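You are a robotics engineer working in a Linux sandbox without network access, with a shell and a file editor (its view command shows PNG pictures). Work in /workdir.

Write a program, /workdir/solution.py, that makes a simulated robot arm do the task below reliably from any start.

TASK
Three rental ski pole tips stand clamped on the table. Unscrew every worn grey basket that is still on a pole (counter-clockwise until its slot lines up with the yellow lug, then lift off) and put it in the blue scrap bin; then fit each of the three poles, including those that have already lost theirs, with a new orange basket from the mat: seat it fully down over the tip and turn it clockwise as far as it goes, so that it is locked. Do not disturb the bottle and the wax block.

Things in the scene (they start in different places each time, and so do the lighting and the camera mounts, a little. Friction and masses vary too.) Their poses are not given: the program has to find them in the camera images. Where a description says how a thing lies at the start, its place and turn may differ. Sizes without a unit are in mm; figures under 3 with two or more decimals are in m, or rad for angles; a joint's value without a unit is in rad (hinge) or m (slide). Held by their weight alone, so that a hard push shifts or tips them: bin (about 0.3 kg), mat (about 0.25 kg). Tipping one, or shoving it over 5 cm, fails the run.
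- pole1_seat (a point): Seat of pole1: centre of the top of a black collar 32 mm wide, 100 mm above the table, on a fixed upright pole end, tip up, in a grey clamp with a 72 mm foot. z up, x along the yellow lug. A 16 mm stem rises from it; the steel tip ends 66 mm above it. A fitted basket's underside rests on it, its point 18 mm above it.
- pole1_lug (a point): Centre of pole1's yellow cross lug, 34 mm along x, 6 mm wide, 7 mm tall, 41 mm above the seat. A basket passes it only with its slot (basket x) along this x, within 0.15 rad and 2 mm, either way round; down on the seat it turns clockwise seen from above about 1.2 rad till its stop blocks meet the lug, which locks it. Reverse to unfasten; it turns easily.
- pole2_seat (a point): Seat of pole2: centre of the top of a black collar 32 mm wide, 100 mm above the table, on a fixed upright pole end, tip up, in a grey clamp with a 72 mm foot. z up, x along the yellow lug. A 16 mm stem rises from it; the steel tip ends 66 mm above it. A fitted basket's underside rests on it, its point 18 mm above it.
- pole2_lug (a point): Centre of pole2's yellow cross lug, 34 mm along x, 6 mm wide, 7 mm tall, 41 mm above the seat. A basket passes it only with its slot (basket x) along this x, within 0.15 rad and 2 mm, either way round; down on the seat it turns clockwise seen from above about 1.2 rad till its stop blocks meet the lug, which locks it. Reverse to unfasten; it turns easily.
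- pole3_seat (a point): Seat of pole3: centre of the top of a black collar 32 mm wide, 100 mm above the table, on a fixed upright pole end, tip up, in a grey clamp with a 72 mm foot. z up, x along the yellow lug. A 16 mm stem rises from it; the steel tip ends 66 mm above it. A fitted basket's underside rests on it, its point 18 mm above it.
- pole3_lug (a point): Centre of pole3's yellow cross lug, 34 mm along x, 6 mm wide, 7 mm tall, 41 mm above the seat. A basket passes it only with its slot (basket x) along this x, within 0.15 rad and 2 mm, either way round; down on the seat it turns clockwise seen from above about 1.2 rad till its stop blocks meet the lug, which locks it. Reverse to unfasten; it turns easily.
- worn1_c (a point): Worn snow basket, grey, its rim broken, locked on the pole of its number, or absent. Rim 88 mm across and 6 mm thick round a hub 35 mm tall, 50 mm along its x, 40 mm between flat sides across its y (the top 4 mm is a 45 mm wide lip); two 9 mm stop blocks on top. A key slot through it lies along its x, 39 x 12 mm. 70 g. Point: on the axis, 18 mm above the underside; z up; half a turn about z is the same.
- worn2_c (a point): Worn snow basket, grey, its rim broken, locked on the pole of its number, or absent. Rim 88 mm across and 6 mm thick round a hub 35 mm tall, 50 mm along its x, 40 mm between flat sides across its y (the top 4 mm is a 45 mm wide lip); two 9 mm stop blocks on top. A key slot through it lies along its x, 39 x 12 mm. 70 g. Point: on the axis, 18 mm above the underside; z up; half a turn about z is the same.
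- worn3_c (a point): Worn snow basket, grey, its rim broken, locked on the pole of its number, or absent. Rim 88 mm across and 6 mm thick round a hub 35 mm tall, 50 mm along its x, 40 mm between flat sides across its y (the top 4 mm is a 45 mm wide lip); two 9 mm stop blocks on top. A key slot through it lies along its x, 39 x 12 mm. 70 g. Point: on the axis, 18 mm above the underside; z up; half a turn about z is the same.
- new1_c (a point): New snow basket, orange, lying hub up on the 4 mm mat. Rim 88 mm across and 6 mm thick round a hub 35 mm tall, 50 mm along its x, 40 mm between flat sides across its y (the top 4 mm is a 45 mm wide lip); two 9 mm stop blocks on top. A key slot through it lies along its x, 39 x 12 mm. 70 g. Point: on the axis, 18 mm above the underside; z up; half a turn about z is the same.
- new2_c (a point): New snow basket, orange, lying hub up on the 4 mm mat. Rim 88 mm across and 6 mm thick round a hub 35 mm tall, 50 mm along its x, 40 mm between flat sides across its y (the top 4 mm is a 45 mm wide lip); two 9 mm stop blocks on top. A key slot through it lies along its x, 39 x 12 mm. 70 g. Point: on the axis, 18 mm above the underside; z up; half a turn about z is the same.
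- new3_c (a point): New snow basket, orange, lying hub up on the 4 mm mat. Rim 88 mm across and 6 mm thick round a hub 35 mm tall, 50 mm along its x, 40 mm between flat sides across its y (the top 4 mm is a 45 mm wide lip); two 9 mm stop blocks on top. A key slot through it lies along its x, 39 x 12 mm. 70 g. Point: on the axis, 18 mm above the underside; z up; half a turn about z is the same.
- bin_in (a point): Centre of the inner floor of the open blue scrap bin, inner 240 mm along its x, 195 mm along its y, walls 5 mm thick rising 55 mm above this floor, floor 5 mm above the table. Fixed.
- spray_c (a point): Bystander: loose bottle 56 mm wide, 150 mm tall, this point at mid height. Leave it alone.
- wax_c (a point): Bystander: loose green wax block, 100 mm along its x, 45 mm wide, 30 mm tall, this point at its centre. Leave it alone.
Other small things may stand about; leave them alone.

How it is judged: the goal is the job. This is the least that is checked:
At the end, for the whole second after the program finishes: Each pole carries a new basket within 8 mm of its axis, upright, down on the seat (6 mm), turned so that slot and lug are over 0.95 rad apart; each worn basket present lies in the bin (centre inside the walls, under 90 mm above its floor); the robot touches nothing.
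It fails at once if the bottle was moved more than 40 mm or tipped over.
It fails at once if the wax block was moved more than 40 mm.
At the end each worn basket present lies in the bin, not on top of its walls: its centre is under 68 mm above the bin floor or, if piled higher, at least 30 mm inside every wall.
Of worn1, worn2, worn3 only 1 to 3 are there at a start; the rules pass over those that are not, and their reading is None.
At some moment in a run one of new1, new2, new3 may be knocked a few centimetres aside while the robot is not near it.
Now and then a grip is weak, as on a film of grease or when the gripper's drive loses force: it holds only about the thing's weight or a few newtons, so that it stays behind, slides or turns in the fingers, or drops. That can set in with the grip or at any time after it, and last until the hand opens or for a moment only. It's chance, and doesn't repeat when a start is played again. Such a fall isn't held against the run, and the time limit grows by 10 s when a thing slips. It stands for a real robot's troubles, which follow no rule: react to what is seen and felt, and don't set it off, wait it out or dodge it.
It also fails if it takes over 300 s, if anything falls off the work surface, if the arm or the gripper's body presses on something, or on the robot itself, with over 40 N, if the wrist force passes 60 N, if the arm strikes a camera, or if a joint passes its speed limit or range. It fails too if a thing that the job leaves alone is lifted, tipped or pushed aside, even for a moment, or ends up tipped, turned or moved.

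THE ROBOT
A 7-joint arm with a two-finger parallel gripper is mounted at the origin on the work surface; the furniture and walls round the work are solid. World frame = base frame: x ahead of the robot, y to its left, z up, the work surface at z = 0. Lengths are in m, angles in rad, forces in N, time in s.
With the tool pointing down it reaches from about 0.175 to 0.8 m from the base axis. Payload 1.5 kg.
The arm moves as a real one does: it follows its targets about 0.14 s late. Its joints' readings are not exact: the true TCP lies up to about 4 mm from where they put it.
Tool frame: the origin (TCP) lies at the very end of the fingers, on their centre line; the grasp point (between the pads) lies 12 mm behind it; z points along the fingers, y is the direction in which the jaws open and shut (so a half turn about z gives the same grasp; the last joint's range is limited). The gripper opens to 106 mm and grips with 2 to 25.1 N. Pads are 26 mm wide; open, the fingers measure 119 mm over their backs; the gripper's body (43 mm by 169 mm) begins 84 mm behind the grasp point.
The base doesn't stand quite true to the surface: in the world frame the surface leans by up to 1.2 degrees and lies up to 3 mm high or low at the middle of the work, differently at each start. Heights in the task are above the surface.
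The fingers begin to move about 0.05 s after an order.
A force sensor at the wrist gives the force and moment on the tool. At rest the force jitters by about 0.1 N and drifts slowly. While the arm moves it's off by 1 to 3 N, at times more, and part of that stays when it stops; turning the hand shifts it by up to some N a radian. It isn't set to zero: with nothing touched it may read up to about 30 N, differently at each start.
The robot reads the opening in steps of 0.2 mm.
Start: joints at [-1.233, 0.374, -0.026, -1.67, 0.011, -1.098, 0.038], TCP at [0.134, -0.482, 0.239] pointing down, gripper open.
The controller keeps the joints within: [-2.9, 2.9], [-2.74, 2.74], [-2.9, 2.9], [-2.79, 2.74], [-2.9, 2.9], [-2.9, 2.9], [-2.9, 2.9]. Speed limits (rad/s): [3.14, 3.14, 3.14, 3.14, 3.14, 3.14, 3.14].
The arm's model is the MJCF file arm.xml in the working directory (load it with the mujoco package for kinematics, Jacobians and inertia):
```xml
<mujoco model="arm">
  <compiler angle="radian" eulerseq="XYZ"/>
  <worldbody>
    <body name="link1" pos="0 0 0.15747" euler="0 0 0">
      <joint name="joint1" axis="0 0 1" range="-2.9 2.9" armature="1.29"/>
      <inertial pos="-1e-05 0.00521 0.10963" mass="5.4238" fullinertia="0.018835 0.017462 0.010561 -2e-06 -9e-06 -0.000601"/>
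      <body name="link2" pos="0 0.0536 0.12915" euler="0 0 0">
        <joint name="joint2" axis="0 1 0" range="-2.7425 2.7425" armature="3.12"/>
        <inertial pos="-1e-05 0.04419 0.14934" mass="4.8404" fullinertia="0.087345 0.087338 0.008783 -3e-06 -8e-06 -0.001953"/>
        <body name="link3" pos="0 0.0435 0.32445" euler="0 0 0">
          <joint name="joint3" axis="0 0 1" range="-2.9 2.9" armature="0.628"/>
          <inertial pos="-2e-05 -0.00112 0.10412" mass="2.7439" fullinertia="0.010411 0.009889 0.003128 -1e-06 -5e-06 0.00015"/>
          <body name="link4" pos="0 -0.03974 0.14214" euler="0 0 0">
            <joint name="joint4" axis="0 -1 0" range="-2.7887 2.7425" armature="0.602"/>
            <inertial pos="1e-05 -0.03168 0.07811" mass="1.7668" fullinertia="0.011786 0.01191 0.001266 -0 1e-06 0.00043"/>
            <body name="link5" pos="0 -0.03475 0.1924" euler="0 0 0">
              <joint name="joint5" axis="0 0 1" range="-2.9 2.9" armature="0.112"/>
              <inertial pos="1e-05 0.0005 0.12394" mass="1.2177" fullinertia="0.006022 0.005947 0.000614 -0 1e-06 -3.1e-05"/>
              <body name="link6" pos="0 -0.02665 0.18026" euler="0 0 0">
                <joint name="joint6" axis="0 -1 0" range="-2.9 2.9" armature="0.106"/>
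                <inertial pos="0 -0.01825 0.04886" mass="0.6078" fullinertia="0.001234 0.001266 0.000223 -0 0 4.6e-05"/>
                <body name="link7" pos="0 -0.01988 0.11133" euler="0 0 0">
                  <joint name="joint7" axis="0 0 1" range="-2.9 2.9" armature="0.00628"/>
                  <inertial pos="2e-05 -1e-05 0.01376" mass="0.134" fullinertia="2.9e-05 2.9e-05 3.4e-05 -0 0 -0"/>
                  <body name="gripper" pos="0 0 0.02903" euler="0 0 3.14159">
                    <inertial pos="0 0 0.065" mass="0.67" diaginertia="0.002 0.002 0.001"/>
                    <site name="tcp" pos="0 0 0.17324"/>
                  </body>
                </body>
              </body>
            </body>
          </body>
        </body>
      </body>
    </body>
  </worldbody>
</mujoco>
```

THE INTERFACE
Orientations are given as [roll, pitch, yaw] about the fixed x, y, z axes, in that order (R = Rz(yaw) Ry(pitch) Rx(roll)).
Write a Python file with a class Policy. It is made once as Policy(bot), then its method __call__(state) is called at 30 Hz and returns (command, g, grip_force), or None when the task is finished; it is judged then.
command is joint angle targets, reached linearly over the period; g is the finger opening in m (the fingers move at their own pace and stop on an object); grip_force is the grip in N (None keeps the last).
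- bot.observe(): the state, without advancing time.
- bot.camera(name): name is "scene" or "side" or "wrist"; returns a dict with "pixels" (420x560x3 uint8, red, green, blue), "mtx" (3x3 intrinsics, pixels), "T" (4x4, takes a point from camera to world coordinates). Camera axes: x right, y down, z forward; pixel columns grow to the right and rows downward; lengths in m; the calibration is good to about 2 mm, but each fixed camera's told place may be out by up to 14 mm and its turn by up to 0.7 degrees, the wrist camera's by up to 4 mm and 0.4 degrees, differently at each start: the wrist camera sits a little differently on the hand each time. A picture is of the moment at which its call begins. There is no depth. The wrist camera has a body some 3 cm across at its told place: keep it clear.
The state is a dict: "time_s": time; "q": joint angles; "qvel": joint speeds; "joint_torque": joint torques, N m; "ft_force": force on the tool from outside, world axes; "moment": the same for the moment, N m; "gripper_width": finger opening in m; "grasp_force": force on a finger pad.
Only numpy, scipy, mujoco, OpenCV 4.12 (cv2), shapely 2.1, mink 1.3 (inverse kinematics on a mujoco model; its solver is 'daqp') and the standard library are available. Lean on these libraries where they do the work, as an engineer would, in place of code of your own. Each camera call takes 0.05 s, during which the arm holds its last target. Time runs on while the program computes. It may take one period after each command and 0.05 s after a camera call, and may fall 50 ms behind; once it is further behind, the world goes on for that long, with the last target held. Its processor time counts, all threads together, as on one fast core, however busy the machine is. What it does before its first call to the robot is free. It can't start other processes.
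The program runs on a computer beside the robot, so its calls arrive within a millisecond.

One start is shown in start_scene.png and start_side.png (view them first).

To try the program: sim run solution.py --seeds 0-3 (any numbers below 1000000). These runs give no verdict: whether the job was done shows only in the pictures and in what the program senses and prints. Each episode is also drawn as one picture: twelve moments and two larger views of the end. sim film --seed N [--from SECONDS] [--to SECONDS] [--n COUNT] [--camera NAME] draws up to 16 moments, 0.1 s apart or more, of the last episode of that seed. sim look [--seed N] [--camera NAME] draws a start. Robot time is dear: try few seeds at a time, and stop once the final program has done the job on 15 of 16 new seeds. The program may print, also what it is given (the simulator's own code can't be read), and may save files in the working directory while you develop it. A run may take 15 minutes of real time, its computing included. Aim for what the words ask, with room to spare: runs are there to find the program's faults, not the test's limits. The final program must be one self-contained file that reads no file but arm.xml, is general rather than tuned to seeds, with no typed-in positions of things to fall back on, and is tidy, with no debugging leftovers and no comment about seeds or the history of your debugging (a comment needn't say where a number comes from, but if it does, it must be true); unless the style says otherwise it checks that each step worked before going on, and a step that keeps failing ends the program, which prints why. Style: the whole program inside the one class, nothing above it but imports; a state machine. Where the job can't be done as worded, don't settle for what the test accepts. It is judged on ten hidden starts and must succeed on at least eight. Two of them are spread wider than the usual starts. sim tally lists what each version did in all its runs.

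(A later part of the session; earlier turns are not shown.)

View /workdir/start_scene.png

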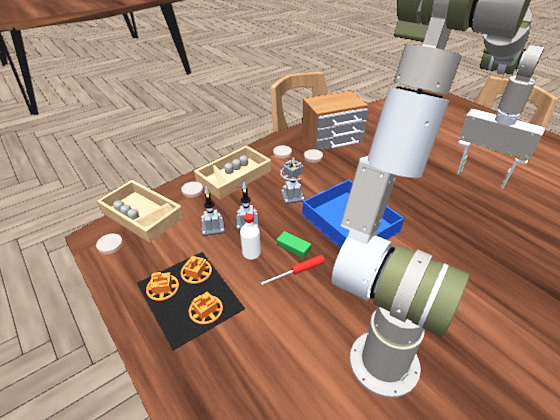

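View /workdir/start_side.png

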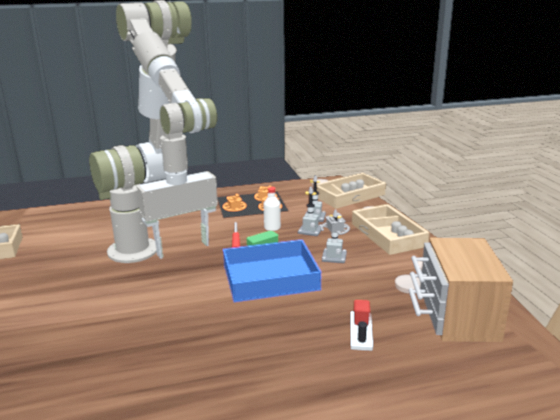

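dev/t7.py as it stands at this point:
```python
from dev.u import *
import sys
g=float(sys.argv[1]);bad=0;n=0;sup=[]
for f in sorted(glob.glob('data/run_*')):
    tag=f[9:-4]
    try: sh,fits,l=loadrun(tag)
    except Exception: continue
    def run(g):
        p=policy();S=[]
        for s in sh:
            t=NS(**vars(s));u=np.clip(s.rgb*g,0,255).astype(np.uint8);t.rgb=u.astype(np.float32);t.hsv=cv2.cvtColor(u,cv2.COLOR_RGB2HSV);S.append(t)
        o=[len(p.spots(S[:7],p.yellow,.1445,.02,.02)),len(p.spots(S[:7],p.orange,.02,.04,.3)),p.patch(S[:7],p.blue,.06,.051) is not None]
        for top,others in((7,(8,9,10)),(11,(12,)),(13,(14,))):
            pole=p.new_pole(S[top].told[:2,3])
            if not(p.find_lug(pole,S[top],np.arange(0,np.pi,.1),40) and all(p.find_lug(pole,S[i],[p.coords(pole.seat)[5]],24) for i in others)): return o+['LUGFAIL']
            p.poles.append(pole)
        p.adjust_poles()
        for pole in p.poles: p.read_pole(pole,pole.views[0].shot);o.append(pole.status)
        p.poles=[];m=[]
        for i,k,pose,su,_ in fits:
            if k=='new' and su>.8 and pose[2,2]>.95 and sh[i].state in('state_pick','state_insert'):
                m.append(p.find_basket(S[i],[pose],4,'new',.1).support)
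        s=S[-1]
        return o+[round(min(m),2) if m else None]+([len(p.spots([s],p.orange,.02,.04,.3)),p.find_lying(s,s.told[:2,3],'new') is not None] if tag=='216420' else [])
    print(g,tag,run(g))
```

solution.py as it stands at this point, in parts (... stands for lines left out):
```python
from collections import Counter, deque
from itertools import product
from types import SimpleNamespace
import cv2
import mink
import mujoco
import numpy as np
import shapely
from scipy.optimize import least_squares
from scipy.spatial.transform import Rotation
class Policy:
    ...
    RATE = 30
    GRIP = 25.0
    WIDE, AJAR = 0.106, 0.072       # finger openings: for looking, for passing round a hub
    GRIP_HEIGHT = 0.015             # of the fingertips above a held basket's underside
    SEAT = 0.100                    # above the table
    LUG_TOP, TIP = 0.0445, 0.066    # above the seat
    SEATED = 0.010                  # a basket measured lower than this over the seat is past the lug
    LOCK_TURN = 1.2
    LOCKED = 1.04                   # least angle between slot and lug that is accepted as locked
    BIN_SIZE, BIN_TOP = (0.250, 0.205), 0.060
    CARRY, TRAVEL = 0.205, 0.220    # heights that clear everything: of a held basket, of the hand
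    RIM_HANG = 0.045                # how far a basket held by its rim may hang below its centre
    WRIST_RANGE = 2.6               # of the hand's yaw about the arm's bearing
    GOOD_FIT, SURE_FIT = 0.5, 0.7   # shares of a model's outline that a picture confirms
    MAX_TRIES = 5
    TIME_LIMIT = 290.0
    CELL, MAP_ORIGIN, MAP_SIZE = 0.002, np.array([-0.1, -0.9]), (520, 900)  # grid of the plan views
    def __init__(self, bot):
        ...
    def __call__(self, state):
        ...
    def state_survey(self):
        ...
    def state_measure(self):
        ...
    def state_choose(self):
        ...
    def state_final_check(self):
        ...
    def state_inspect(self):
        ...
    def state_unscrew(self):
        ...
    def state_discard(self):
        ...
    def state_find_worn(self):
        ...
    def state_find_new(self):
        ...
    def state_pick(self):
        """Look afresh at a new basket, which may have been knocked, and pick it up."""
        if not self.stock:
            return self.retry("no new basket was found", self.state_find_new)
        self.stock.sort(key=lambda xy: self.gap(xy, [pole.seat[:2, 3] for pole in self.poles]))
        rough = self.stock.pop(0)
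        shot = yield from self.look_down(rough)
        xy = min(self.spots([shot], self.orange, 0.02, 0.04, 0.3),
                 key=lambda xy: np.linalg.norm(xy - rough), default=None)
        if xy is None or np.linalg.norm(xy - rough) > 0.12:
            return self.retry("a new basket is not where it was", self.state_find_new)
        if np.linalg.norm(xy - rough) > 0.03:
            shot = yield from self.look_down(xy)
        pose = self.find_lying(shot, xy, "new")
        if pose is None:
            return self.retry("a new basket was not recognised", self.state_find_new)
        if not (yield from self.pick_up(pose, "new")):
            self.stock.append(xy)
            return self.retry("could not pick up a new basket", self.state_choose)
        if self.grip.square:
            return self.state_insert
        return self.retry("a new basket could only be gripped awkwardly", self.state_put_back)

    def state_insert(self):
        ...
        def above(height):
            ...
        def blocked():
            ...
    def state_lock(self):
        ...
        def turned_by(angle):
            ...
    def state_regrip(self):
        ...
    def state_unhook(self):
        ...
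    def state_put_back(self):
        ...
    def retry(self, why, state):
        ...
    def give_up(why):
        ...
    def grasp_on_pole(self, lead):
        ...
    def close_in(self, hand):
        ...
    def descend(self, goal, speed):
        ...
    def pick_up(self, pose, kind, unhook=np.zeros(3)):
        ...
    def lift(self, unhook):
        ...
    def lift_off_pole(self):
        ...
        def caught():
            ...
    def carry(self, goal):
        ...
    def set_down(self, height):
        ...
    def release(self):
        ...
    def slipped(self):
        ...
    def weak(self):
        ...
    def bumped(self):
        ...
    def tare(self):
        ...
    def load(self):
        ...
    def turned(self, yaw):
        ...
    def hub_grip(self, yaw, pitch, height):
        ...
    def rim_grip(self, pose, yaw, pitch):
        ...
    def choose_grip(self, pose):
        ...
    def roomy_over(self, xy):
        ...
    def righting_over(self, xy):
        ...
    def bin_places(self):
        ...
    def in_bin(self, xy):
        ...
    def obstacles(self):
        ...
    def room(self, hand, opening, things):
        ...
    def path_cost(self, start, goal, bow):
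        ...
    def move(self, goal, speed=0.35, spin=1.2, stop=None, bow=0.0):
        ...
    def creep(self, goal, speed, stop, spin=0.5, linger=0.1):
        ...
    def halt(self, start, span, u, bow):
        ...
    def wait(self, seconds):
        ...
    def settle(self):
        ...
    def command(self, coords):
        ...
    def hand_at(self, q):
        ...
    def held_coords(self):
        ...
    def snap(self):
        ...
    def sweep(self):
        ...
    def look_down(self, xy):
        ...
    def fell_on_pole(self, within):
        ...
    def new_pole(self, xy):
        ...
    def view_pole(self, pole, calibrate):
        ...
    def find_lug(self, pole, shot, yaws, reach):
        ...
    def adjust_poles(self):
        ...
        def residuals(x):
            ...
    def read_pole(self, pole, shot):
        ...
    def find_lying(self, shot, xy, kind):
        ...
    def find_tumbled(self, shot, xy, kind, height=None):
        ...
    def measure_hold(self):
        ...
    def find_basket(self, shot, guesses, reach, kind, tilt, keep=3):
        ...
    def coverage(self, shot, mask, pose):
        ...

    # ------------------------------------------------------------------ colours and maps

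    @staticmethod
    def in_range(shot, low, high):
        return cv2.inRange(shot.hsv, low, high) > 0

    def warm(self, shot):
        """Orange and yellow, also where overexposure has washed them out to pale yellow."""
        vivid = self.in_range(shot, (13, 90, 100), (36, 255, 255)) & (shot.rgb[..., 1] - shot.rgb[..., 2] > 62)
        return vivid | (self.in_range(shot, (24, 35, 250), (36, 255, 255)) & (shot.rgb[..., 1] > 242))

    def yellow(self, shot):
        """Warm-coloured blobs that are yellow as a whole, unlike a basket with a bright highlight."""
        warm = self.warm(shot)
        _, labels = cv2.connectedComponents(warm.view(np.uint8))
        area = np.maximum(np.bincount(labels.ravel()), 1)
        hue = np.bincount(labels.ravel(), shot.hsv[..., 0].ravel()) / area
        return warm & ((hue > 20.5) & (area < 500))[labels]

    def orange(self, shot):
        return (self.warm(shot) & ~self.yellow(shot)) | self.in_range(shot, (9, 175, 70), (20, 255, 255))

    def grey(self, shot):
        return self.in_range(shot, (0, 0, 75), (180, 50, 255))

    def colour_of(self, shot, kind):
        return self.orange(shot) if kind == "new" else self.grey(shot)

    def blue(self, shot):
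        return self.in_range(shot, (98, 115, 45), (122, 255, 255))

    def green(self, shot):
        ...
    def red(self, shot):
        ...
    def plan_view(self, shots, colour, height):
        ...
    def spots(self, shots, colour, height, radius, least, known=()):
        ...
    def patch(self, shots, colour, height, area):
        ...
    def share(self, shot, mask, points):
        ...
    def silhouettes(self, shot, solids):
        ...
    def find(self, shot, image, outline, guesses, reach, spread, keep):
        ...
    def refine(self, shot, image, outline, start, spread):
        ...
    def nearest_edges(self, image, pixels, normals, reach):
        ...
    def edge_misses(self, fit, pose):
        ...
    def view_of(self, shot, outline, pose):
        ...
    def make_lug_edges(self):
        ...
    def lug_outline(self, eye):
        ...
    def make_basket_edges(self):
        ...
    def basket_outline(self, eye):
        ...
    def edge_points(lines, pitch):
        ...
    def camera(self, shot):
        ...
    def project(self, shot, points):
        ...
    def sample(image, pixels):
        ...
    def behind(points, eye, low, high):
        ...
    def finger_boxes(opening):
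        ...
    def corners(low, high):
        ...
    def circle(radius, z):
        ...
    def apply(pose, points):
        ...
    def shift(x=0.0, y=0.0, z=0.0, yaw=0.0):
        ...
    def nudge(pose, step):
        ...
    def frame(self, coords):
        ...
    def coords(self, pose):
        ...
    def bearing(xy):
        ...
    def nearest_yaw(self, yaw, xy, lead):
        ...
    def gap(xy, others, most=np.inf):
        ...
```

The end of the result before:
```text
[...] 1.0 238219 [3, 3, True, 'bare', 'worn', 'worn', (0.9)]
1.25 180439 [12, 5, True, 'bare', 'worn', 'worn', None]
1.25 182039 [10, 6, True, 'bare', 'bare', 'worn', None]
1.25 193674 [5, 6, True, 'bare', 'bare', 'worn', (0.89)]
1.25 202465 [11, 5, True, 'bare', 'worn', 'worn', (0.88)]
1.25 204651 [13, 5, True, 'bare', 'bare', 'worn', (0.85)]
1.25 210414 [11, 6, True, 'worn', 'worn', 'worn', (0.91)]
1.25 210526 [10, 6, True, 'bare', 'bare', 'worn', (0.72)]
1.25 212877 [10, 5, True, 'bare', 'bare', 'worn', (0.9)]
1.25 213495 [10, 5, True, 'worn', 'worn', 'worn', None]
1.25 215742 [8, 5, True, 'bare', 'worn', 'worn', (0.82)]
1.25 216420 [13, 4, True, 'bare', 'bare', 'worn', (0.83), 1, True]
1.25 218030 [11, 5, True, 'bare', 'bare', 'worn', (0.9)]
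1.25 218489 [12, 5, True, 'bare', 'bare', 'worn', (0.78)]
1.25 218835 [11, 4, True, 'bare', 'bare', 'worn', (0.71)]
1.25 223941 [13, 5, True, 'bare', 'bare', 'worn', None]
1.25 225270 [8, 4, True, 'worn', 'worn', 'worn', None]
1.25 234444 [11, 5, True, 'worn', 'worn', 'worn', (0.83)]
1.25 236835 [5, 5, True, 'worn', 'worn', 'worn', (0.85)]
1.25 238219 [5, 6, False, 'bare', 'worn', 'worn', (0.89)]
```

```bash
cd /workdir; python - <<'E'
from dev.ed import Ed
e=Ed()
e.method('warm','''
    def warm(self, shot):
        """Orange and yellow, with the patches inside them that overexposure has washed out."""
        vivid = self.in_range(shot, (13, 90, 100), (36, 255, 255)) & (shot.rgb[..., 1] - shot.rgb[..., 2] > 62)
        washed = self.in_range(shot, (20, 25, 250), (36, 255, 255)) & (shot.rgb[..., 1] > 235)
        count, labels = cv2.connectedComponents(washed.view(np.uint8))
        border = cv2.dilate(labels.astype(np.float32), np.ones((3, 3))).astype(int) * ~washed
        enclosed = np.bincount(border[vivid], minlength=count) > 0.7 * np.bincount(border.ravel(), minlength=count)
        return vivid | (washed & enclosed[labels])
''')
e.rep("self.in_range(shot, (9, 175, 70), (20, 255, 255))","self.in_range(shot, (11, 160, 70), (20, 255, 255))")
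e.save()
E
sed -i "s/    def run(g):/    if len(sys.argv)>2 and tag not in sys.argv: continue\n    def run(g):/" dev/t7.py
for g in 1.0 1.25 0.75; do python -m dev.t7 $g > t7_$g.txt & done; wait; cat t7_*.txt | sed 's/np.float64//'; python -m dev.t4 | cut -c1-95;  awk 'length>112' solution.py
```

```text
0.75 180439 [3, 3, True, 'bare', 'worn', 'worn', None]
0.75 182039 [3, 3, True, 'bare', 'bare', 'worn', None]
0.75 193674 [3, 3, True, 'bare', 'bare', 'worn', (0.89)]
0.75 202465 [3, 3, True, 'bare', 'worn', 'worn', (0.89)]
0.75 204651 [3, 3, True, 'bare', 'bare', 'worn', (0.89)]
0.75 210414 [3, 3, True, 'worn', 'worn', 'worn', (0.9)]
0.75 210526 [3, 3, True, 'bare', 'bare', 'worn', (0.84)]
0.75 212877 [3, 3, True, 'bare', 'bare', 'worn', (0.9)]
0.75 213495 [3, 3, True, 'worn', 'worn', 'worn', None]
0.75 215742 [3, 3, True, 'bare', 'worn', 'worn', (0.9)]
0.75 216420 [3, 3, True, 'bare', 'bare', 'worn', (0.9), 0, False]
0.75 218030 [3, 3, True, 'bare', 'bare', 'worn', 0.0]
0.75 218489 [3, 3, True, 'bare', 'bare', 'worn', (0.9)]
0.75 218835 [3, 3, True, 'bare', 'bare', 'worn', (0.84)]
0.75 223941 [3, 3, True, 'bare', 'bare', 'worn', None]
0.75 225270 [3, 3, True, 'worn', 'worn', 'worn', None]
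0.75 234444 [3, 3, True, 'worn', 'worn', 'worn', (0.86)]
0.75 236835 [3, 3, True, 'worn', 'worn', 'worn', (0.91)]
0.75 238219 [3, 3, True, 'bare', 'worn', 'worn', (0.89)]
1.0 180439 [3, 3, True, 'bare', 'worn', 'worn', None]
1.0 182039 [3, 3, True, 'bare', 'bare', 'worn', None]
1.0 193674 [3, 3, True, 'bare', 'bare', 'worn', (0.89)]
1.0 202465 [3, 3, True, 'bare', 'worn', 'worn', (0.9)]
1.0 204651 [3, 3, True, 'bare', 'bare', 'worn', (0.9)]
1.0 210414 [3, 3, True, 'worn', 'worn', 'worn', (0.9)]
1.0 210526 [3, 3, True, 'bare', 'bare', 'worn', (0.83)]
1.0 212877 [3, 3, True, 'bare', 'bare', 'worn', (0.9)]
1.0 213495 [3, 3, True, 'worn', 'worn', 'worn', None]
1.0 215742 [3, 3, True, 'bare', 'worn', 'worn', (0.9)]
1.0 216420 [3, 3, True, 'bare', 'bare', 'worn', (0.9), 1, True]
1.0 218030 [3, 3, True, 'bare', 'bare', 'worn', (0.89)]
1.0 218489 [3, 3, True, 'bare', 'bare', 'worn', (0.9)]
1.0 218835 [3, 3, True, 'bare', 'bare', 'worn', (0.85)]
1.0 223941 [3, 3, True, 'bare', 'bare', 'worn', None]
1.0 225270 [3, 3, True, 'worn', 'worn', 'worn', None]
1.0 234444 [3, 3, True, 'worn', 'worn', 'worn', (0.85)]
1.0 236835 [3, 3, True, 'worn', 'worn', 'worn', (0.91)]
1.0 238219 [3, 3, True, 'bare', 'worn', 'worn', (0.9)]
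1.25 180439 [5, 4, True, 'bare', 'worn', 'worn', None]
1.25 182039 [4, 4, True, 'bare', 'bare', 'worn', None]
1.25 193674 [3, 4, True, 'bare', 'bare', 'worn', (0.89)]
1.25 202465 [4, 4, True, 'bare', 'worn', 'worn', (0.88)]
1.25 204651 [8, 3, True, 'bare', 'bare', 'worn', (0.85)]
1.25 210414 [5, 4, True, 'worn', 'worn', 'worn', (0.91)]
1.25 210526 [4, 4, True, 'bare', 'bare', 'worn', 0.0]
1.25 212877 [3, 3, True, 'bare', 'bare', 'worn', (0.9)]
1.25 213495 [3, 4, True, 'worn', 'worn', 'worn', None]
1.25 215742 [3, 4, True, 'bare', 'worn', 'worn', (0.8)]
1.25 216420 [5, 4, True, 'bare', 'bare', 'worn', (0.82), 0, False]
1.25 218030 [3, 4, True, 'bare', 'bare', 'worn', (0.9)]
1.25 218489 [3, 4, True, 'bare', 'bare', 'worn', 0.0]
1.25 218835 [3, 3, True, 'bare', 'bare', 'worn', (0.71)]
1.25 223941 [4, 3, True, 'bare', 'bare', 'worn', None]
1.25 225270 [3, 3, True, 'worn', 'worn', 'worn', None]
1.25 234444 [3, 4, True, 'worn', 'worn', 'worn', (0.82)]
1.25 236835 [8, 3, True, 'worn', 'worn', 'worn', 0.0]
1.25 238219 [3, 4, False, 'bare', 'worn', 'worn', (0.89)]
180439 lug [0.145 0.097 0.093 0.   ] or [0.789 0.77  0.758 0.226] red [0.899 0.559] lughue [24.
182039 lug [0.122 0.117 0.089 0.   ] or [0.795 0.788 0.765 0.198] red [0.929 0.561] lughue [23.
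193674 lug [0.107 0.101 0.088 0.   ] or [0.797 0.794 0.791 0.136] red [0.913 0.545] lughue [23.
202465 lug [0.103 0.089 0.088 0.   ] or [0.788 0.77  0.758 0.19 ] red [0.905 0.568] lughue [23.
204651 lug [0.132 0.115 0.083 0.   ] or [0.802 0.798 0.777 0.007] red [0.9   0.588] lughue [23.
210414 lug [0.08  0.077 0.076 0.   ] or [0.823 0.808 0.786 0.164] red [0.917 0.51 ] lughue [22.
210526 lug [0.126 0.119 0.098 0.   ] or [0.852 0.798 0.789 0.212] red [0.948 0.576] lughue [23.
212877 lug [0.115 0.11  0.073 0.   ] or [0.805 0.792 0.785 0.   ] red [0.897 0.54 ] lughue [23.
213495 lug [0.105 0.101 0.097 0.   ] or [0.776 0.776 0.757 0.198] red [0.904 0.556] lughue [24.
215742 lug [0.123 0.103 0.098 0.   ] or [0.801 0.795 0.766 0.225] red [0.901 0.563] lughue [23.
216420 lug [0.129 0.112 0.092 0.   ] or [0.824 0.775 0.769 0.184] red [0.919 0.567] lughue [23.
218030 lug [0.12  0.106 0.084 0.   ] or [0.786 0.782 0.766 0.14 ] red [0.902 0.521] lughue [23.
218489 lug [0.114 0.111 0.094 0.   ] or [0.793 0.784 0.761 0.163] red [0.942 0.567] lughue [23.
218835 lug [0.121 0.117 0.086 0.   ] or [0.822 0.797 0.792 0.01 ] red [0.892 0.557] lughue [22.
223941 lug [0.114 0.109 0.075 0.   ] or [0.808 0.805 0.751 0.001] red [0.909 0.547] lughue [22.
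225270 lug [0.09  0.087 0.084 0.   ] or [0.803 0.775 0.774 0.   ] red [0.893 0.561] lughue [23.
234444 lug [0.097 0.096 0.093 0.   ] or [0.825 0.78  0.735 0.211] red [0.926 0.544] lughue [23.
236835 lug [0.086 0.084 0.083 0.   ] or [0.828 0.828 0.825 0.   ] red [0.904 0.565] lughue [23.
238219 lug [0.106 0.082 0.077 0.   ] or [0.816 0.802 0.8   0.149] red [0.911 0.55 ] lughue [23.
        enclosed = np.bincount(border[vivid], minlength=count) > 0.7 * np.bincount(border.ravel(), minlength=count)
```

```bash
cd /workdir; python - <<'E'
from dev.ed import Ed
e=Ed()
e.rep("(11, 160, 70), (20, 255, 255)","(9, 175, 70), (20, 255, 255)")
e.rep('''        washed = self.in_range(shot, (20, 25, 250), (36, 255, 255)) & (shot.rgb[..., 1] > 235)
''','''        washed = self.washed_out(shot)
''')
e.rep('''        enclosed = np.bincount(border[vivid], minlength=count) > 0.7 * np.bincount(border.ravel(), minlength=count)
        return vivid | (washed & enclosed[labels])
''','''        vivid_border, whole_border = (np.bincount(b, minlength=count) for b in (border[vivid], border.ravel()))
        return vivid | (washed & (vivid_border > 0.7 * whole_border)[labels])

    @staticmethod
    def washed_out(shot):
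        return (shot.rgb[..., 0] > 250) & (shot.rgb[..., 1] > 235)
''')
e.rep('''    def grey(self''','''    def maybe_orange(self, shot):
        """Anything that a new basket can look like in poor exposure; for where one is expected."""
        return self.orange(shot) | self.washed_out(shot) | self.in_range(shot, (14, 125, 70), (30, 255, 255))

    def grey(self''')
e.rep('return self.orange(shot) if kind == "new" else','return self.maybe_orange(shot) if kind == "new" else')
e.rep("xy = min(self.spots([shot], self.orange,","xy = min(self.spots([shot], self.maybe_orange,")
e.save()
E
sed -i "s/len(p.spots(\[s\],p.orange/len(p.spots([s],p.maybe_orange/" dev/t7.py
for g in 1.0 1.25 0.75; do python -m dev.t7 $g > t7_$g.txt & done; wait; cat t7_*.txt | sed 's/np.float64//' | cut -d' ' -f1-5,9-; awk 'length>112' solution.py
python - <<'E'
from dev.u import *
p=policy();w=[]
for f in sorted(glob.glob('data/run_*')):
    try: sh,fits,l=loadrun(f[9:-4])
    except Exception: continue
    s=sh[7];wood=p.in_range(s,(5,60,60),(20,255,255))&~p.orange(s)&s.clear;w.append(p.maybe_orange(s)[wood].mean())
print('share of wood passing',np.round(w,2))
E
```

```text
0.75 180439 [3, 3, True, None]
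0.75 182039 [3, 3, True, None]
0.75 193674 [3, 3, True, (0.89)]
0.75 202465 [3, 3, True, (0.89)]
0.75 204651 [3, 3, True, (0.89)]
0.75 210414 [3, 3, True, (0.9)]
0.75 210526 [3, 3, True, (0.84)]
0.75 212877 [3, 3, True, (0.9)]
0.75 213495 [3, 3, True, None]
0.75 215742 [3, 3, True, (0.9)]
0.75 216420 [3, 3, True, (0.9), 0, False]
0.75 218030 [3, 3, True, (0.88)]
0.75 218489 [3, 3, True, (0.9)]
0.75 218835 [3, 3, True, (0.84)]
0.75 223941 [3, 3, True, None]
0.75 225270 [3, 3, True, None]
0.75 234444 [3, 3, True, (0.86)]
0.75 236835 [3, 3, True, (0.91)]
0.75 238219 [3, 3, True, (0.89)]
1.0 180439 [3, 3, True, None]
1.0 182039 [3, 3, True, None]
1.0 193674 [3, 3, True, (0.89)]
1.0 202465 [3, 3, True, (0.9)]
1.0 204651 [3, 3, True, (0.9)]
1.0 210414 [3, 3, True, (0.9)]
1.0 210526 [3, 3, True, (0.83)]
1.0 212877 [3, 3, True, (0.9)]
1.0 213495 [3, 3, True, None]
1.0 215742 [3, 3, True, (0.9)]
1.0 216420 [3, 3, True, (0.9), 1, True]
1.0 218030 [3, 3, True, (0.89)]
1.0 218489 [3, 3, True, (0.9)]
1.0 218835 [3, 3, True, (0.85)]
1.0 223941 [3, 3, True, None]
1.0 225270 [3, 3, True, None]
1.0 234444 [3, 3, True, (0.85)]
1.0 236835 [3, 3, True, (0.91)]
1.0 238219 [3, 3, True, (0.9)]
1.25 180439 [5, 4, True, None]
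1.25 182039 [4, 4, True, None]
1.25 193674 [3, 4, True, (0.89)]
1.25 202465 [4, 4, True, (0.88)]
1.25 204651 [8, 3, True, (0.85)]
1.25 210414 [5, 4, True, (0.91)]
1.25 210526 [4, 4, True, (0.72)]
1.25 212877 [3, 3, True, (0.9)]
1.25 213495 [3, 4, True, None]
1.25 215742 [3, 4, True, (0.8)]
1.25 216420 [5, 4, True, (0.82), 1, True]
1.25 218030 [3, 4, True, (0.9)]
1.25 218489 [3, 4, True, (0.78)]
1.25 218835 [3, 3, True, (0.71)]
1.25 223941 [4, 3, True, None]
1.25 225270 [3, 3, True, None]
1.25 234444 [3, 4, True, (0.82)]
1.25 236835 [8, 3, True, (0.85)]
1.25 238219 [3, 3, False, (0.89)]
share of wood passing [0.   0.   0.   0.   0.   0.   0.01 0.   0.   0.   0.   0.01 0.   0.   0.   0.   0.   0.   0.  ]
```

```bash
cd /workdir; sed -i 's/(98, 115, 45), (122, 255, 255)/(90, 95, 45), (122, 255, 255)/' solution.py; python - <<'E'
from dev.u import *
p=policy()
for g in (1,1.25,.75):
  a=[]
  for f in sorted(glob.glob('data/run_*')):
    try: sh,fits,l=loadrun(f[9:-4])
    except Exception: continue
    for s in sh[:7]: s.hsv=cv2.cvtColor(np.clip(s.rgb*g,0,255).astype(np.uint8),cv2.COLOR_RGB2HSV)
    b=p.patch(sh[:7],p.blue,.06,.05125);a.append(b.area/.05125 if b else 0)
  print(g,np.round(a,2))
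E
sim run solution.py --seeds 1014; sim run solution.py --seeds 2000-2007
```

```text
1 [1.02 1.02 1.02 1.02 1.03 1.01 1.01 1.05 1.   0.99 0.99 1.03 1.02 1.04 1.04 1.   0.98 1.07 0.98]
1.25 [1.02 1.02 1.01 1.03 1.03 1.01 1.01 1.05 1.   0.99 0.99 1.03 1.02 1.04 1.04 1.   0.98 1.07 0.97]
0.75 [1.02 1.02 1.02 1.03 1.03 1.01 1.01 1.05 1.   0.99 0.99 1.03 1.02 1.04 1.04 1.   0.98 1.07 0.98]
seed 1014: ran (105.61 s, 2.11 s of it while the program computed)
  peaks (forces smoothed over 0.04 s; joint_speed as a share of its limit): {'wrist_N': 10.38, 'joint_speed': 0.76}
  printed:
    Done: three new baskets locked, 1 worn in the bin.
seed 1014 drawn, picture: /workdir/pics/film_56_1014.png
1 run
seed 2000: ran (124.26 s, 2.33 s of it while the program computed)
  peaks (forces smoothed over 0.04 s; joint_speed as a share of its limit): {'wrist_N': 10.06, 'joint_speed': 0.67}
  printed:
    Done: three new baskets locked, 2 worn in the bin.
seed 2001: ran (105.12 s, 2.44 s of it while the program computed)
  peaks (forces smoothed over 0.04 s; joint_speed as a share of its limit): {'wrist_N': 9.54, 'joint_speed': 0.65}
  printed:
    Done: three new baskets locked, 1 worn in the bin.
seed 2002: ran (144.71 s, 2.46 s of it while the program computed)
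  peaks (forces smoothed over 0.04 s; joint_speed as a share of its limit): {'wrist_N': 9.34, 'joint_speed': 0.69}
  printed:
    98 s: could not pick up a new basket; trying again.
    Done: three new baskets locked, 3 worn in the bin.
seed 2003: ran (124.98 s, 3.1 s of it while the program computed)
  peaks (forces smoothed over 0.04 s; joint_speed as a share of its limit): {'wrist_N': 10.06, 'joint_speed': 0.66}
  printed:
    47 s: could not pick up a new basket; trying again.
    55 s: could not pick up a new basket; trying again.
    Done: three new baskets locked, 1 worn in the bin.
seed 2004: ran (105.37 s, 2.11 s of it while the program computed)
  peaks (forces smoothed over 0.04 s; joint_speed as a share of its limit): {'wrist_N': 9.39, 'joint_speed': 0.73}
  printed:
    Done: three new baskets locked, 1 worn in the bin.
seed 2005: ran (128.85 s, 1.85 s of it while the program computed)
  peaks (forces smoothed over 0.04 s; joint_speed as a share of its limit): {'wrist_N': 9.43, 'joint_speed': 0.65}
  printed:
    27 s: could not grip a worn basket; trying again.
    Done: three new baskets locked, 2 worn in the bin.
seed 2006: ran (118.14 s, 2.04 s of it while the program computed)
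  peaks (forces smoothed over 0.04 s; joint_speed as a share of its limit): {'wrist_N': 9.49, 'joint_speed': 0.65}
  printed:
    92 s: could not pick up a new basket; trying again.
    Done: three new baskets locked, 1 worn in the bin.
seed 2007: ran (124.02 s, 2.24 s of it while the program computed)
  peaks (forces smoothed over 0.04 s; joint_speed as a share of its limit): {'wrist_N': 9.88, 'joint_speed': 0.65}
  printed:
    Done: three new baskets locked, 2 worn in the bin.
seed 2000 drawn, picture: /workdir/pics/film_64_2000.png
seed 2001 drawn, picture: /workdir/pics/film_64_2001.png
seed 2002 drawn, picture: /workdir/pics/film_64_2002.png
seed 2003 drawn, picture: /workdir/pics/film_64_2003.png
seed 2004 drawn, picture: /workdir/pics/film_64_2004.png
seed 2005 drawn, picture: /workdir/pics/film_64_2005.png
seed 2006 drawn, picture: /workdir/pics/film_64_2006.png
seed 2007 drawn, picture: /workdir/pics/film_64_2007.png
8 run
```

```bash
cd /workdir; sim run solution.py --seeds 2008-2015 | grep -v drawn; python -c "
import cv2,numpy as np,glob
t=[]
for s in range(2000,2016):
    im=cv2.imread(sorted(glob.glob(f'pics/film_*_{s}.png'))[0]);a=cv2.resize(im[790:1030,700:1080],(475,300),interpolation=cv2.INTER_CUBIC);cv2.putText(a,str(s),(5,20),0,.7,(0,255,255),2)
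    b=np.hstack([im[50:225,30:267],im[500:675,930:1168]]);t.append(np.vstack([a,b]))
cv2.imwrite('m.png',np.vstack([np.hstack(t[i:i+4]) for i in range(0,16,4)]))"; sim tally; grep -n -i -e seed -e debug -e 'print(' -e 'open(' solution.py
```

View /workdir/m.png

```text
seed 2008: ran (105.31 s, 2.08 s of it while the program computed)
  peaks (forces smoothed over 0.04 s; joint_speed as a share of its limit): {'wrist_N': 8.93, 'joint_speed': 0.67}
  printed:
    Done: three new baskets locked, 1 worn in the bin.
seed 2009: ran (112.72 s, 2.15 s of it while the program computed)
  peaks (forces smoothed over 0.04 s; joint_speed as a share of its limit): {'wrist_N': 9.76, 'joint_speed': 0.65}
  printed:
    Done: three new baskets locked, 1 worn in the bin.
seed 2010: ran (123.77 s, 1.88 s of it while the program computed)
  peaks (forces smoothed over 0.04 s; joint_speed as a share of its limit): {'wrist_N': 9.96, 'joint_speed': 0.65}
  printed:
    Done: three new baskets locked, 2 worn in the bin.
seed 2011: ran (131.91 s, 2.29 s of it while the program computed)
  peaks (forces smoothed over 0.04 s; joint_speed as a share of its limit): {'wrist_N': 9.06, 'joint_speed': 0.66}
  printed:
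    84 s: could not pick up a new basket; trying again.
    Done: three new baskets locked, 2 worn in the bin.
seed 2012: ran (108.86 s, 2.19 s of it while the program computed)
  peaks (forces smoothed over 0.04 s; joint_speed as a share of its limit): {'wrist_N': 9.66, 'joint_speed': 0.65}
  printed:
    Done: three new baskets locked, 1 worn in the bin.
seed 2013: ran (114.78 s, 2.55 s of it while the program computed)
  peaks (forces smoothed over 0.04 s; joint_speed as a share of its limit): {'wrist_N': 9.44, 'joint_speed': 0.65}
  printed:
    47 s: could not pick up a new basket; trying again.
    Done: three new baskets locked, 1 worn in the bin.
seed 2014: ran (124.52 s, 2.23 s of it while the program computed)
  peaks (forces smoothed over 0.04 s; joint_speed as a share of its limit): {'wrist_N': 8.97, 'joint_speed': 0.65}
  printed:
    Done: three new baskets locked, 2 worn in the bin.
seed 2015: ran (125.9 s, 2.23 s of it while the program computed)
  peaks (forces smoothed over 0.04 s; joint_speed as a share of its limit): {'wrist_N': 9.46, 'joint_speed': 0.65}
  printed:
    82 s: could not pick up a new basket; trying again.
    Done: three new baskets locked, 2 worn in the bin.
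8 run
versions 1-6: 14 runs
version 7, dev/dbg.py: 4 runs, on seeds 7-10; peak wrist force 15 N, highest fall 154 mm, largest shift of a thing to be left alone 1 mm
version 8, dev/dbg.py: 1 runs, on seeds 0; peak wrist force 2 N, highest fall 127 mm, largest shift of a thing to be left alone 0 mm
version 9, dev/dbg.py: 4 runs, on seeds 7-10; peak wrist force 14 N, highest fall 165 mm, largest shift of a thing to be left alone 62 mm
version 10, dev/dbg.py: 2 runs, on seeds 4-5; peak wrist force 14 N, highest fall 25 mm, largest shift of a thing to be left alone 0 mm
version 11, dev/dbg.py: 4 runs, on seeds 11-14; peak wrist force 16 N, highest fall 160 mm, largest shift of a thing to be left alone 1 mm
version 12, dev/dbg.py: 1 runs, on seeds 4; peak wrist force 10 N, highest fall 12 mm, largest shift of a thing to be left alone 0 mm
version 13, dev/dbg.py: 2 runs, on seeds 12-13; peak wrist force 5 N, highest fall 30 mm, largest shift of a thing to be left alone 0 mm
version 14, dev/dbg.py: 2 runs, on seeds 12-13; peak wrist force 11 N, highest fall 30 mm, largest shift of a thing to be left alone 0 mm
version 15, dev/dbg.py: 3 runs, on seeds 13,15-16; peak wrist force 31 N, highest fall 87 mm, largest shift of a thing to be left alone 4 mm
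version 16, solution.py: 16 runs, on seeds 1000-1015; peak wrist force 11 N, highest fall 4 mm, largest shift of a thing to be left alone 0 mm
version 17, dev/dbg.py: 2 runs, on seeds 1002,1014; peak wrist force 9 N, highest fall 2 mm, largest shift of a thing to be left alone 0 mm
version 18, solution.py as it stands: 17 runs, on seeds 1014,2000-2015; peak wrist force 10 N, highest fall 4 mm, largest shift of a thing to be left alone 0 mm
141:        print("Done: three new baskets locked, %d worn in the bin." % len(self.binned))
330:        print("%.0f s: %s; trying again." % (self.now["time_s"], why))
335:        print("Giving up: %s." % why)
```

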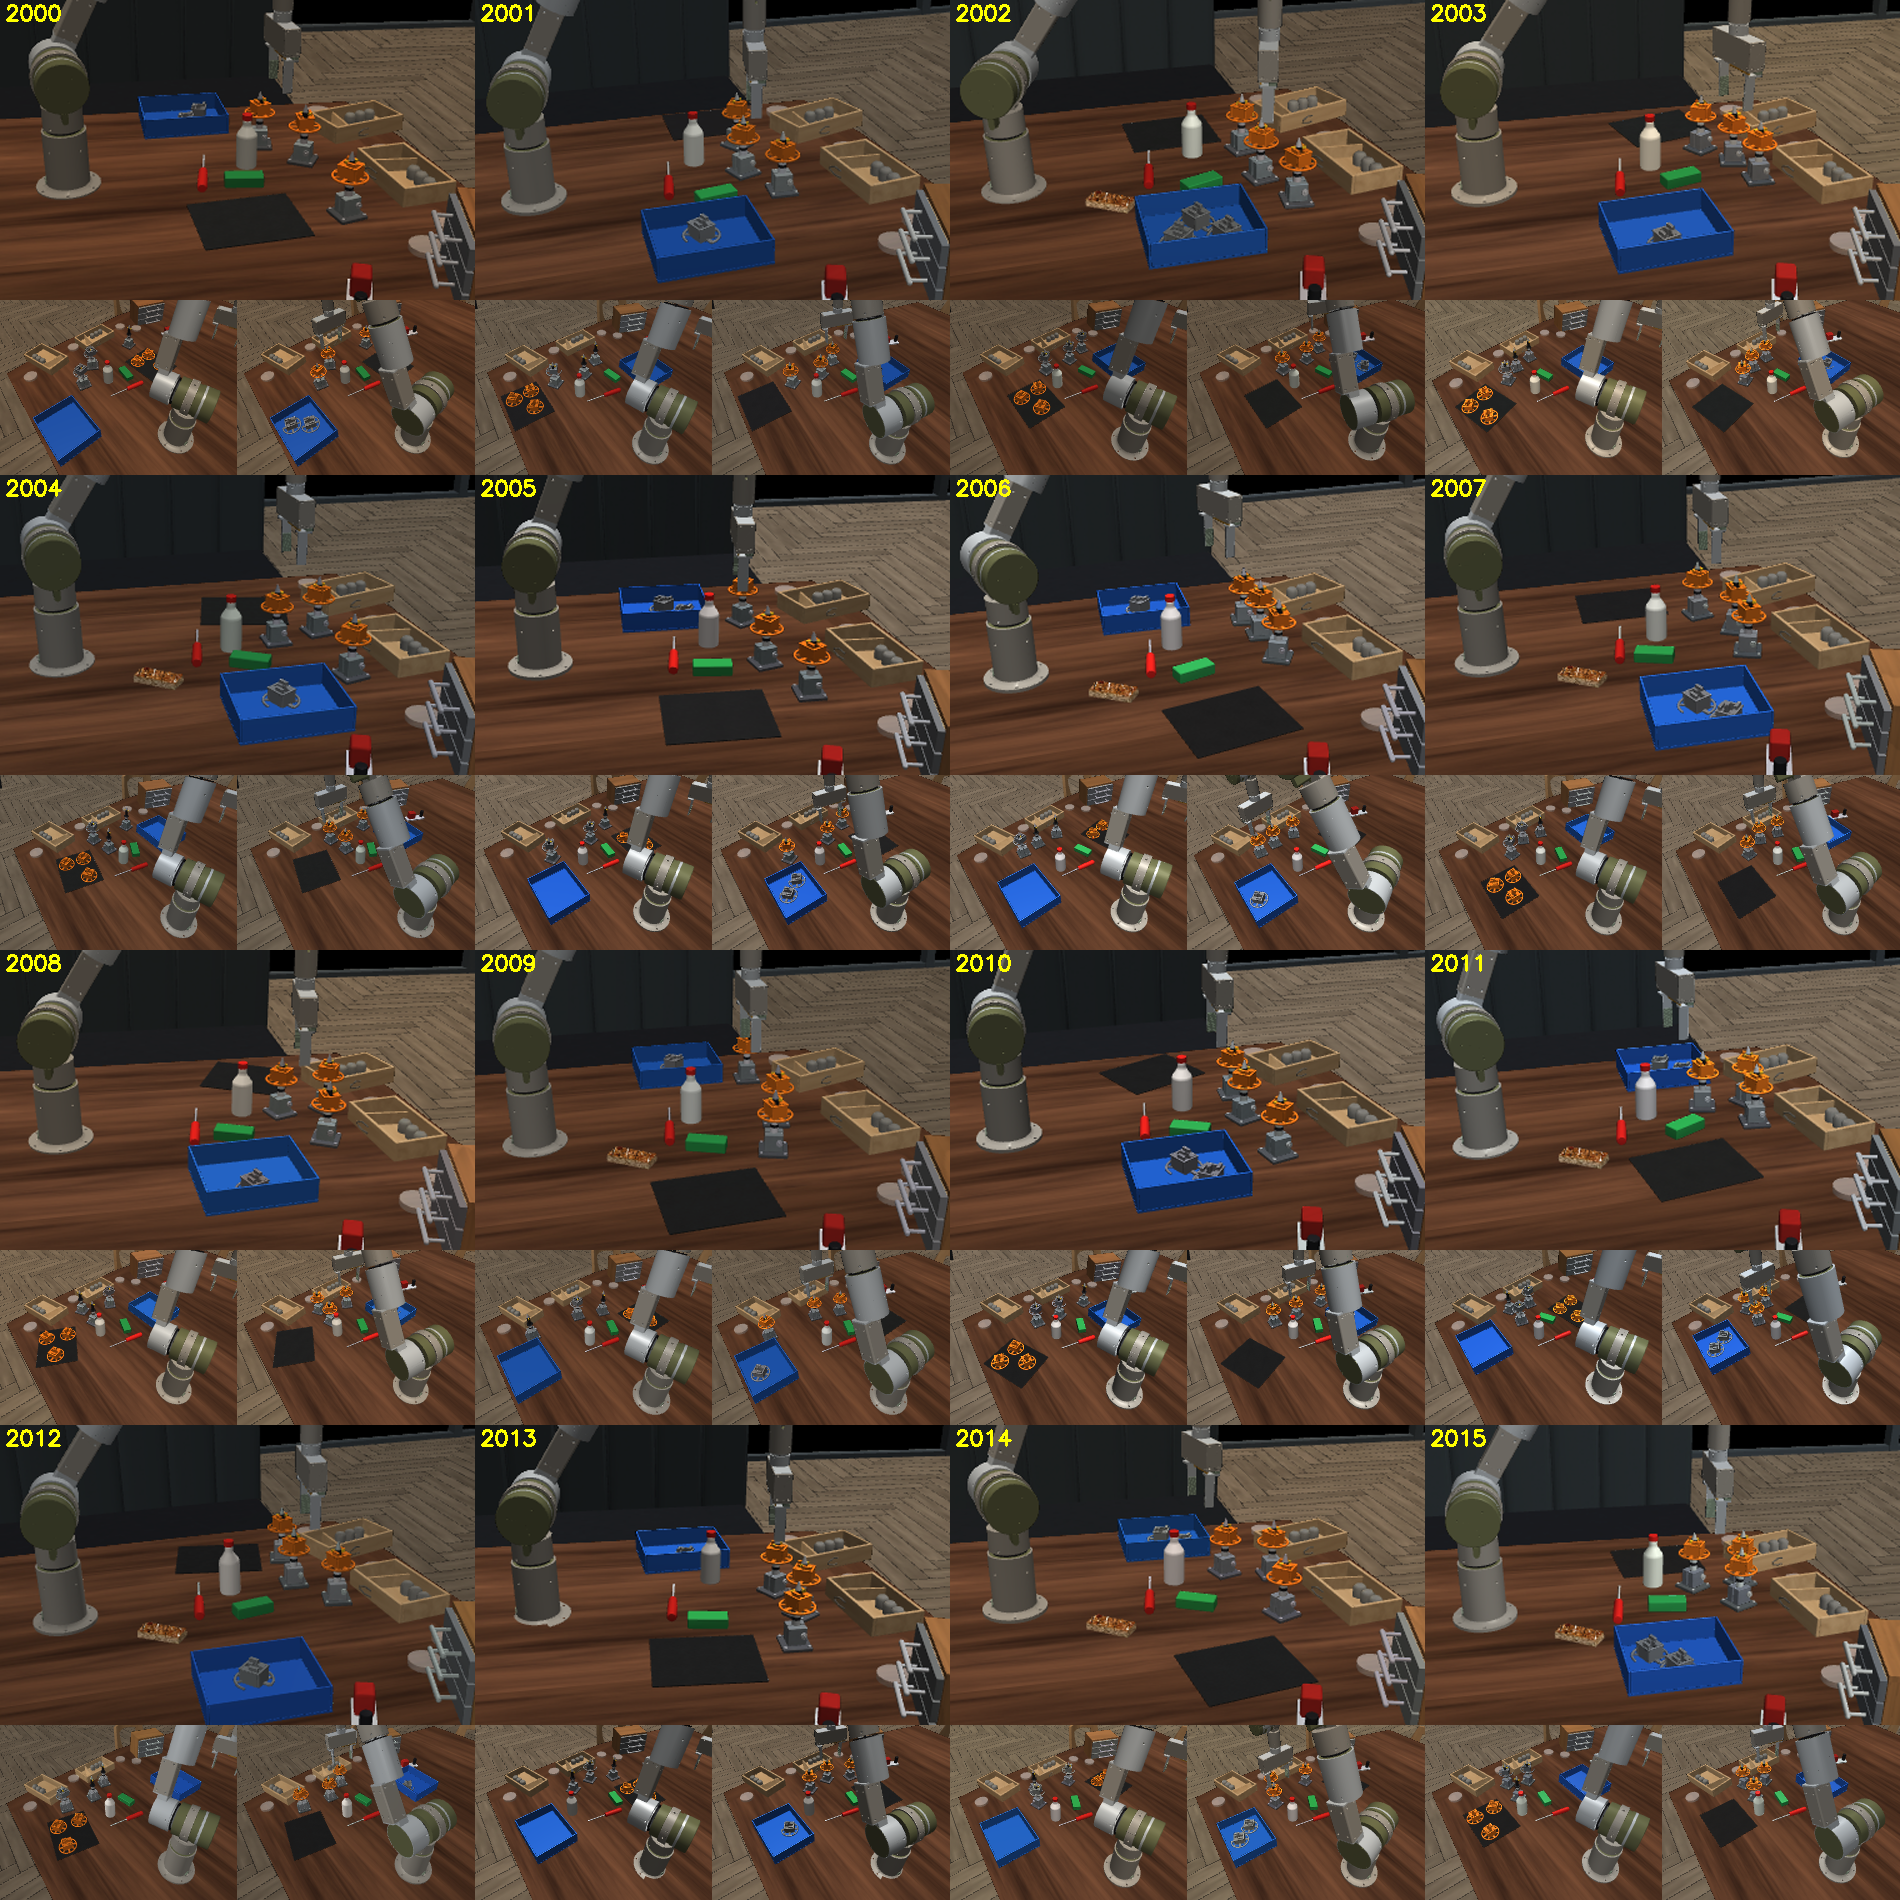

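```bash
cd /workdir; python -c "
import cv2,numpy as np
rows=[]
for s in (7,8,9,10):
    im=cv2.imread(f'pics/film_23_{s}.png')
    rows.append(np.hstack([cv2.resize(im[r*225+60:r*225+190,c*300+50:c*300+210],(320,260),interpolation=cv2.INTER_CUBIC) for r,c in ((0,0),(0,3),(1,1),(1,3),(2,1),(2,3))]))
cv2.imwrite('m.png',np.vstack(rows))"
```

View /workdir/m.png

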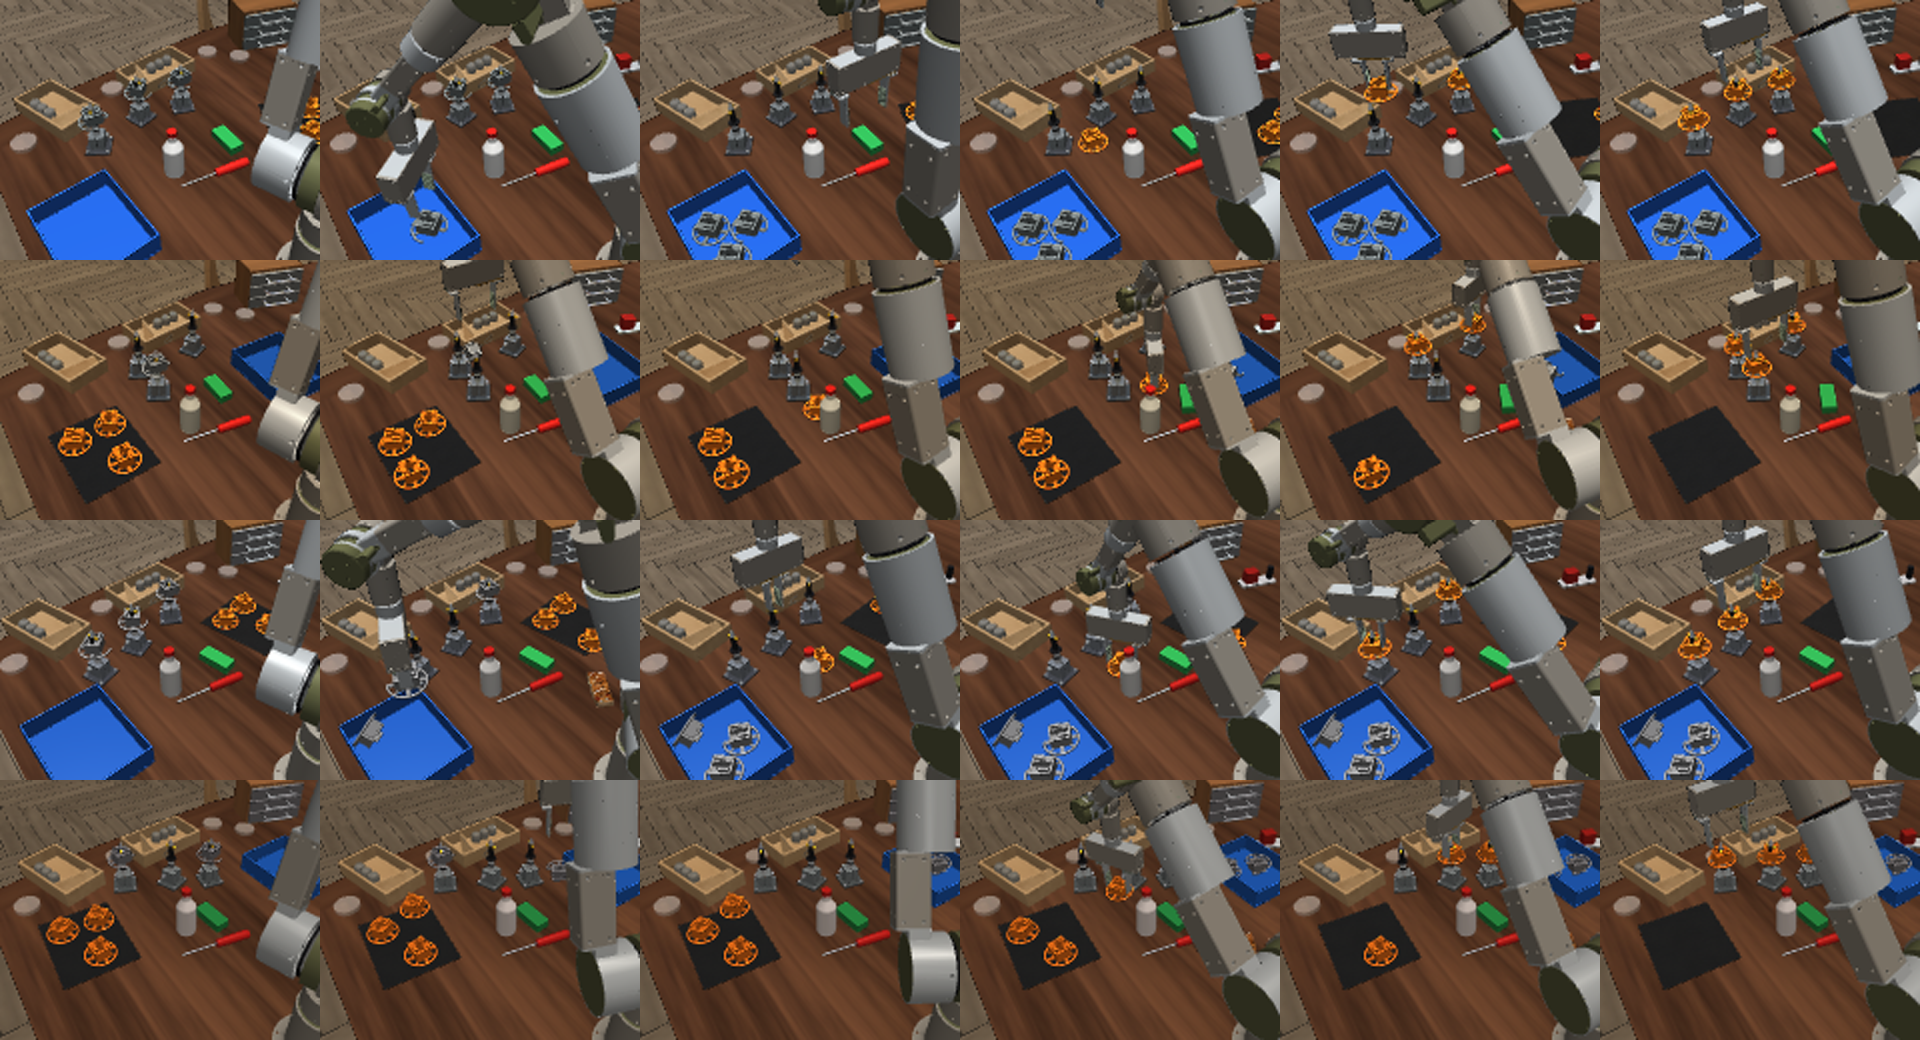

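```bash
cd /workdir; python -c "
from dev.u import *
p=policy();sh,f,l=loadrun(218489)
for s in sh:
    if 65<s.t<108:
        w=p.patch([s],p.green,.03,.0045)
        if w is not None: print(round(s.t,1),s.state,np.round(w.centroid.coords[0],3))
print('lowest hand between',[(a,b,round(min(x[2][2] for x in l if a<x[0]<b),3)) for a,b in ((84,92),)])"; rm -rf m.png m2.png f1002.png t7_*.txt __pycache__ data; sim tally | tail -1
```

```text
69.7 state_find_new [ 0.485 -0.104]
70.7 state_find_new [ 0.486 -0.101]
71.7 state_find_new [ 0.469 -0.097]
72.8 state_find_new [ 0.47  -0.096]
73.8 state_find_new [ 0.467 -0.094]
74.8 state_find_new [ 0.466 -0.091]
77.9 state_pick [ 0.466 -0.094]
80.2 state_pick [ 0.467 -0.093]
89.4 state_find_new [ 0.416 -0.112]
90.4 state_find_new [ 0.42  -0.097]
92.4 state_find_new [ 0.428 -0.098]
93.4 state_find_new [ 0.42  -0.093]
94.5 state_find_new [ 0.432 -0.089]
96.8 state_pick [ 0.418 -0.095]
99.5 state_pick [ 0.442 -0.105]
105.6 state_insert [ 0.424 -0.092]
lowest hand between [(84, 92, np.float64(0.165))]
version 18, solution.py as it stands: 17 runs, on seeds 1014,2000-2015; peak wrist force 10 N, highest fall 4 mm, largest shift of a thing to be left alone 0 mm
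```

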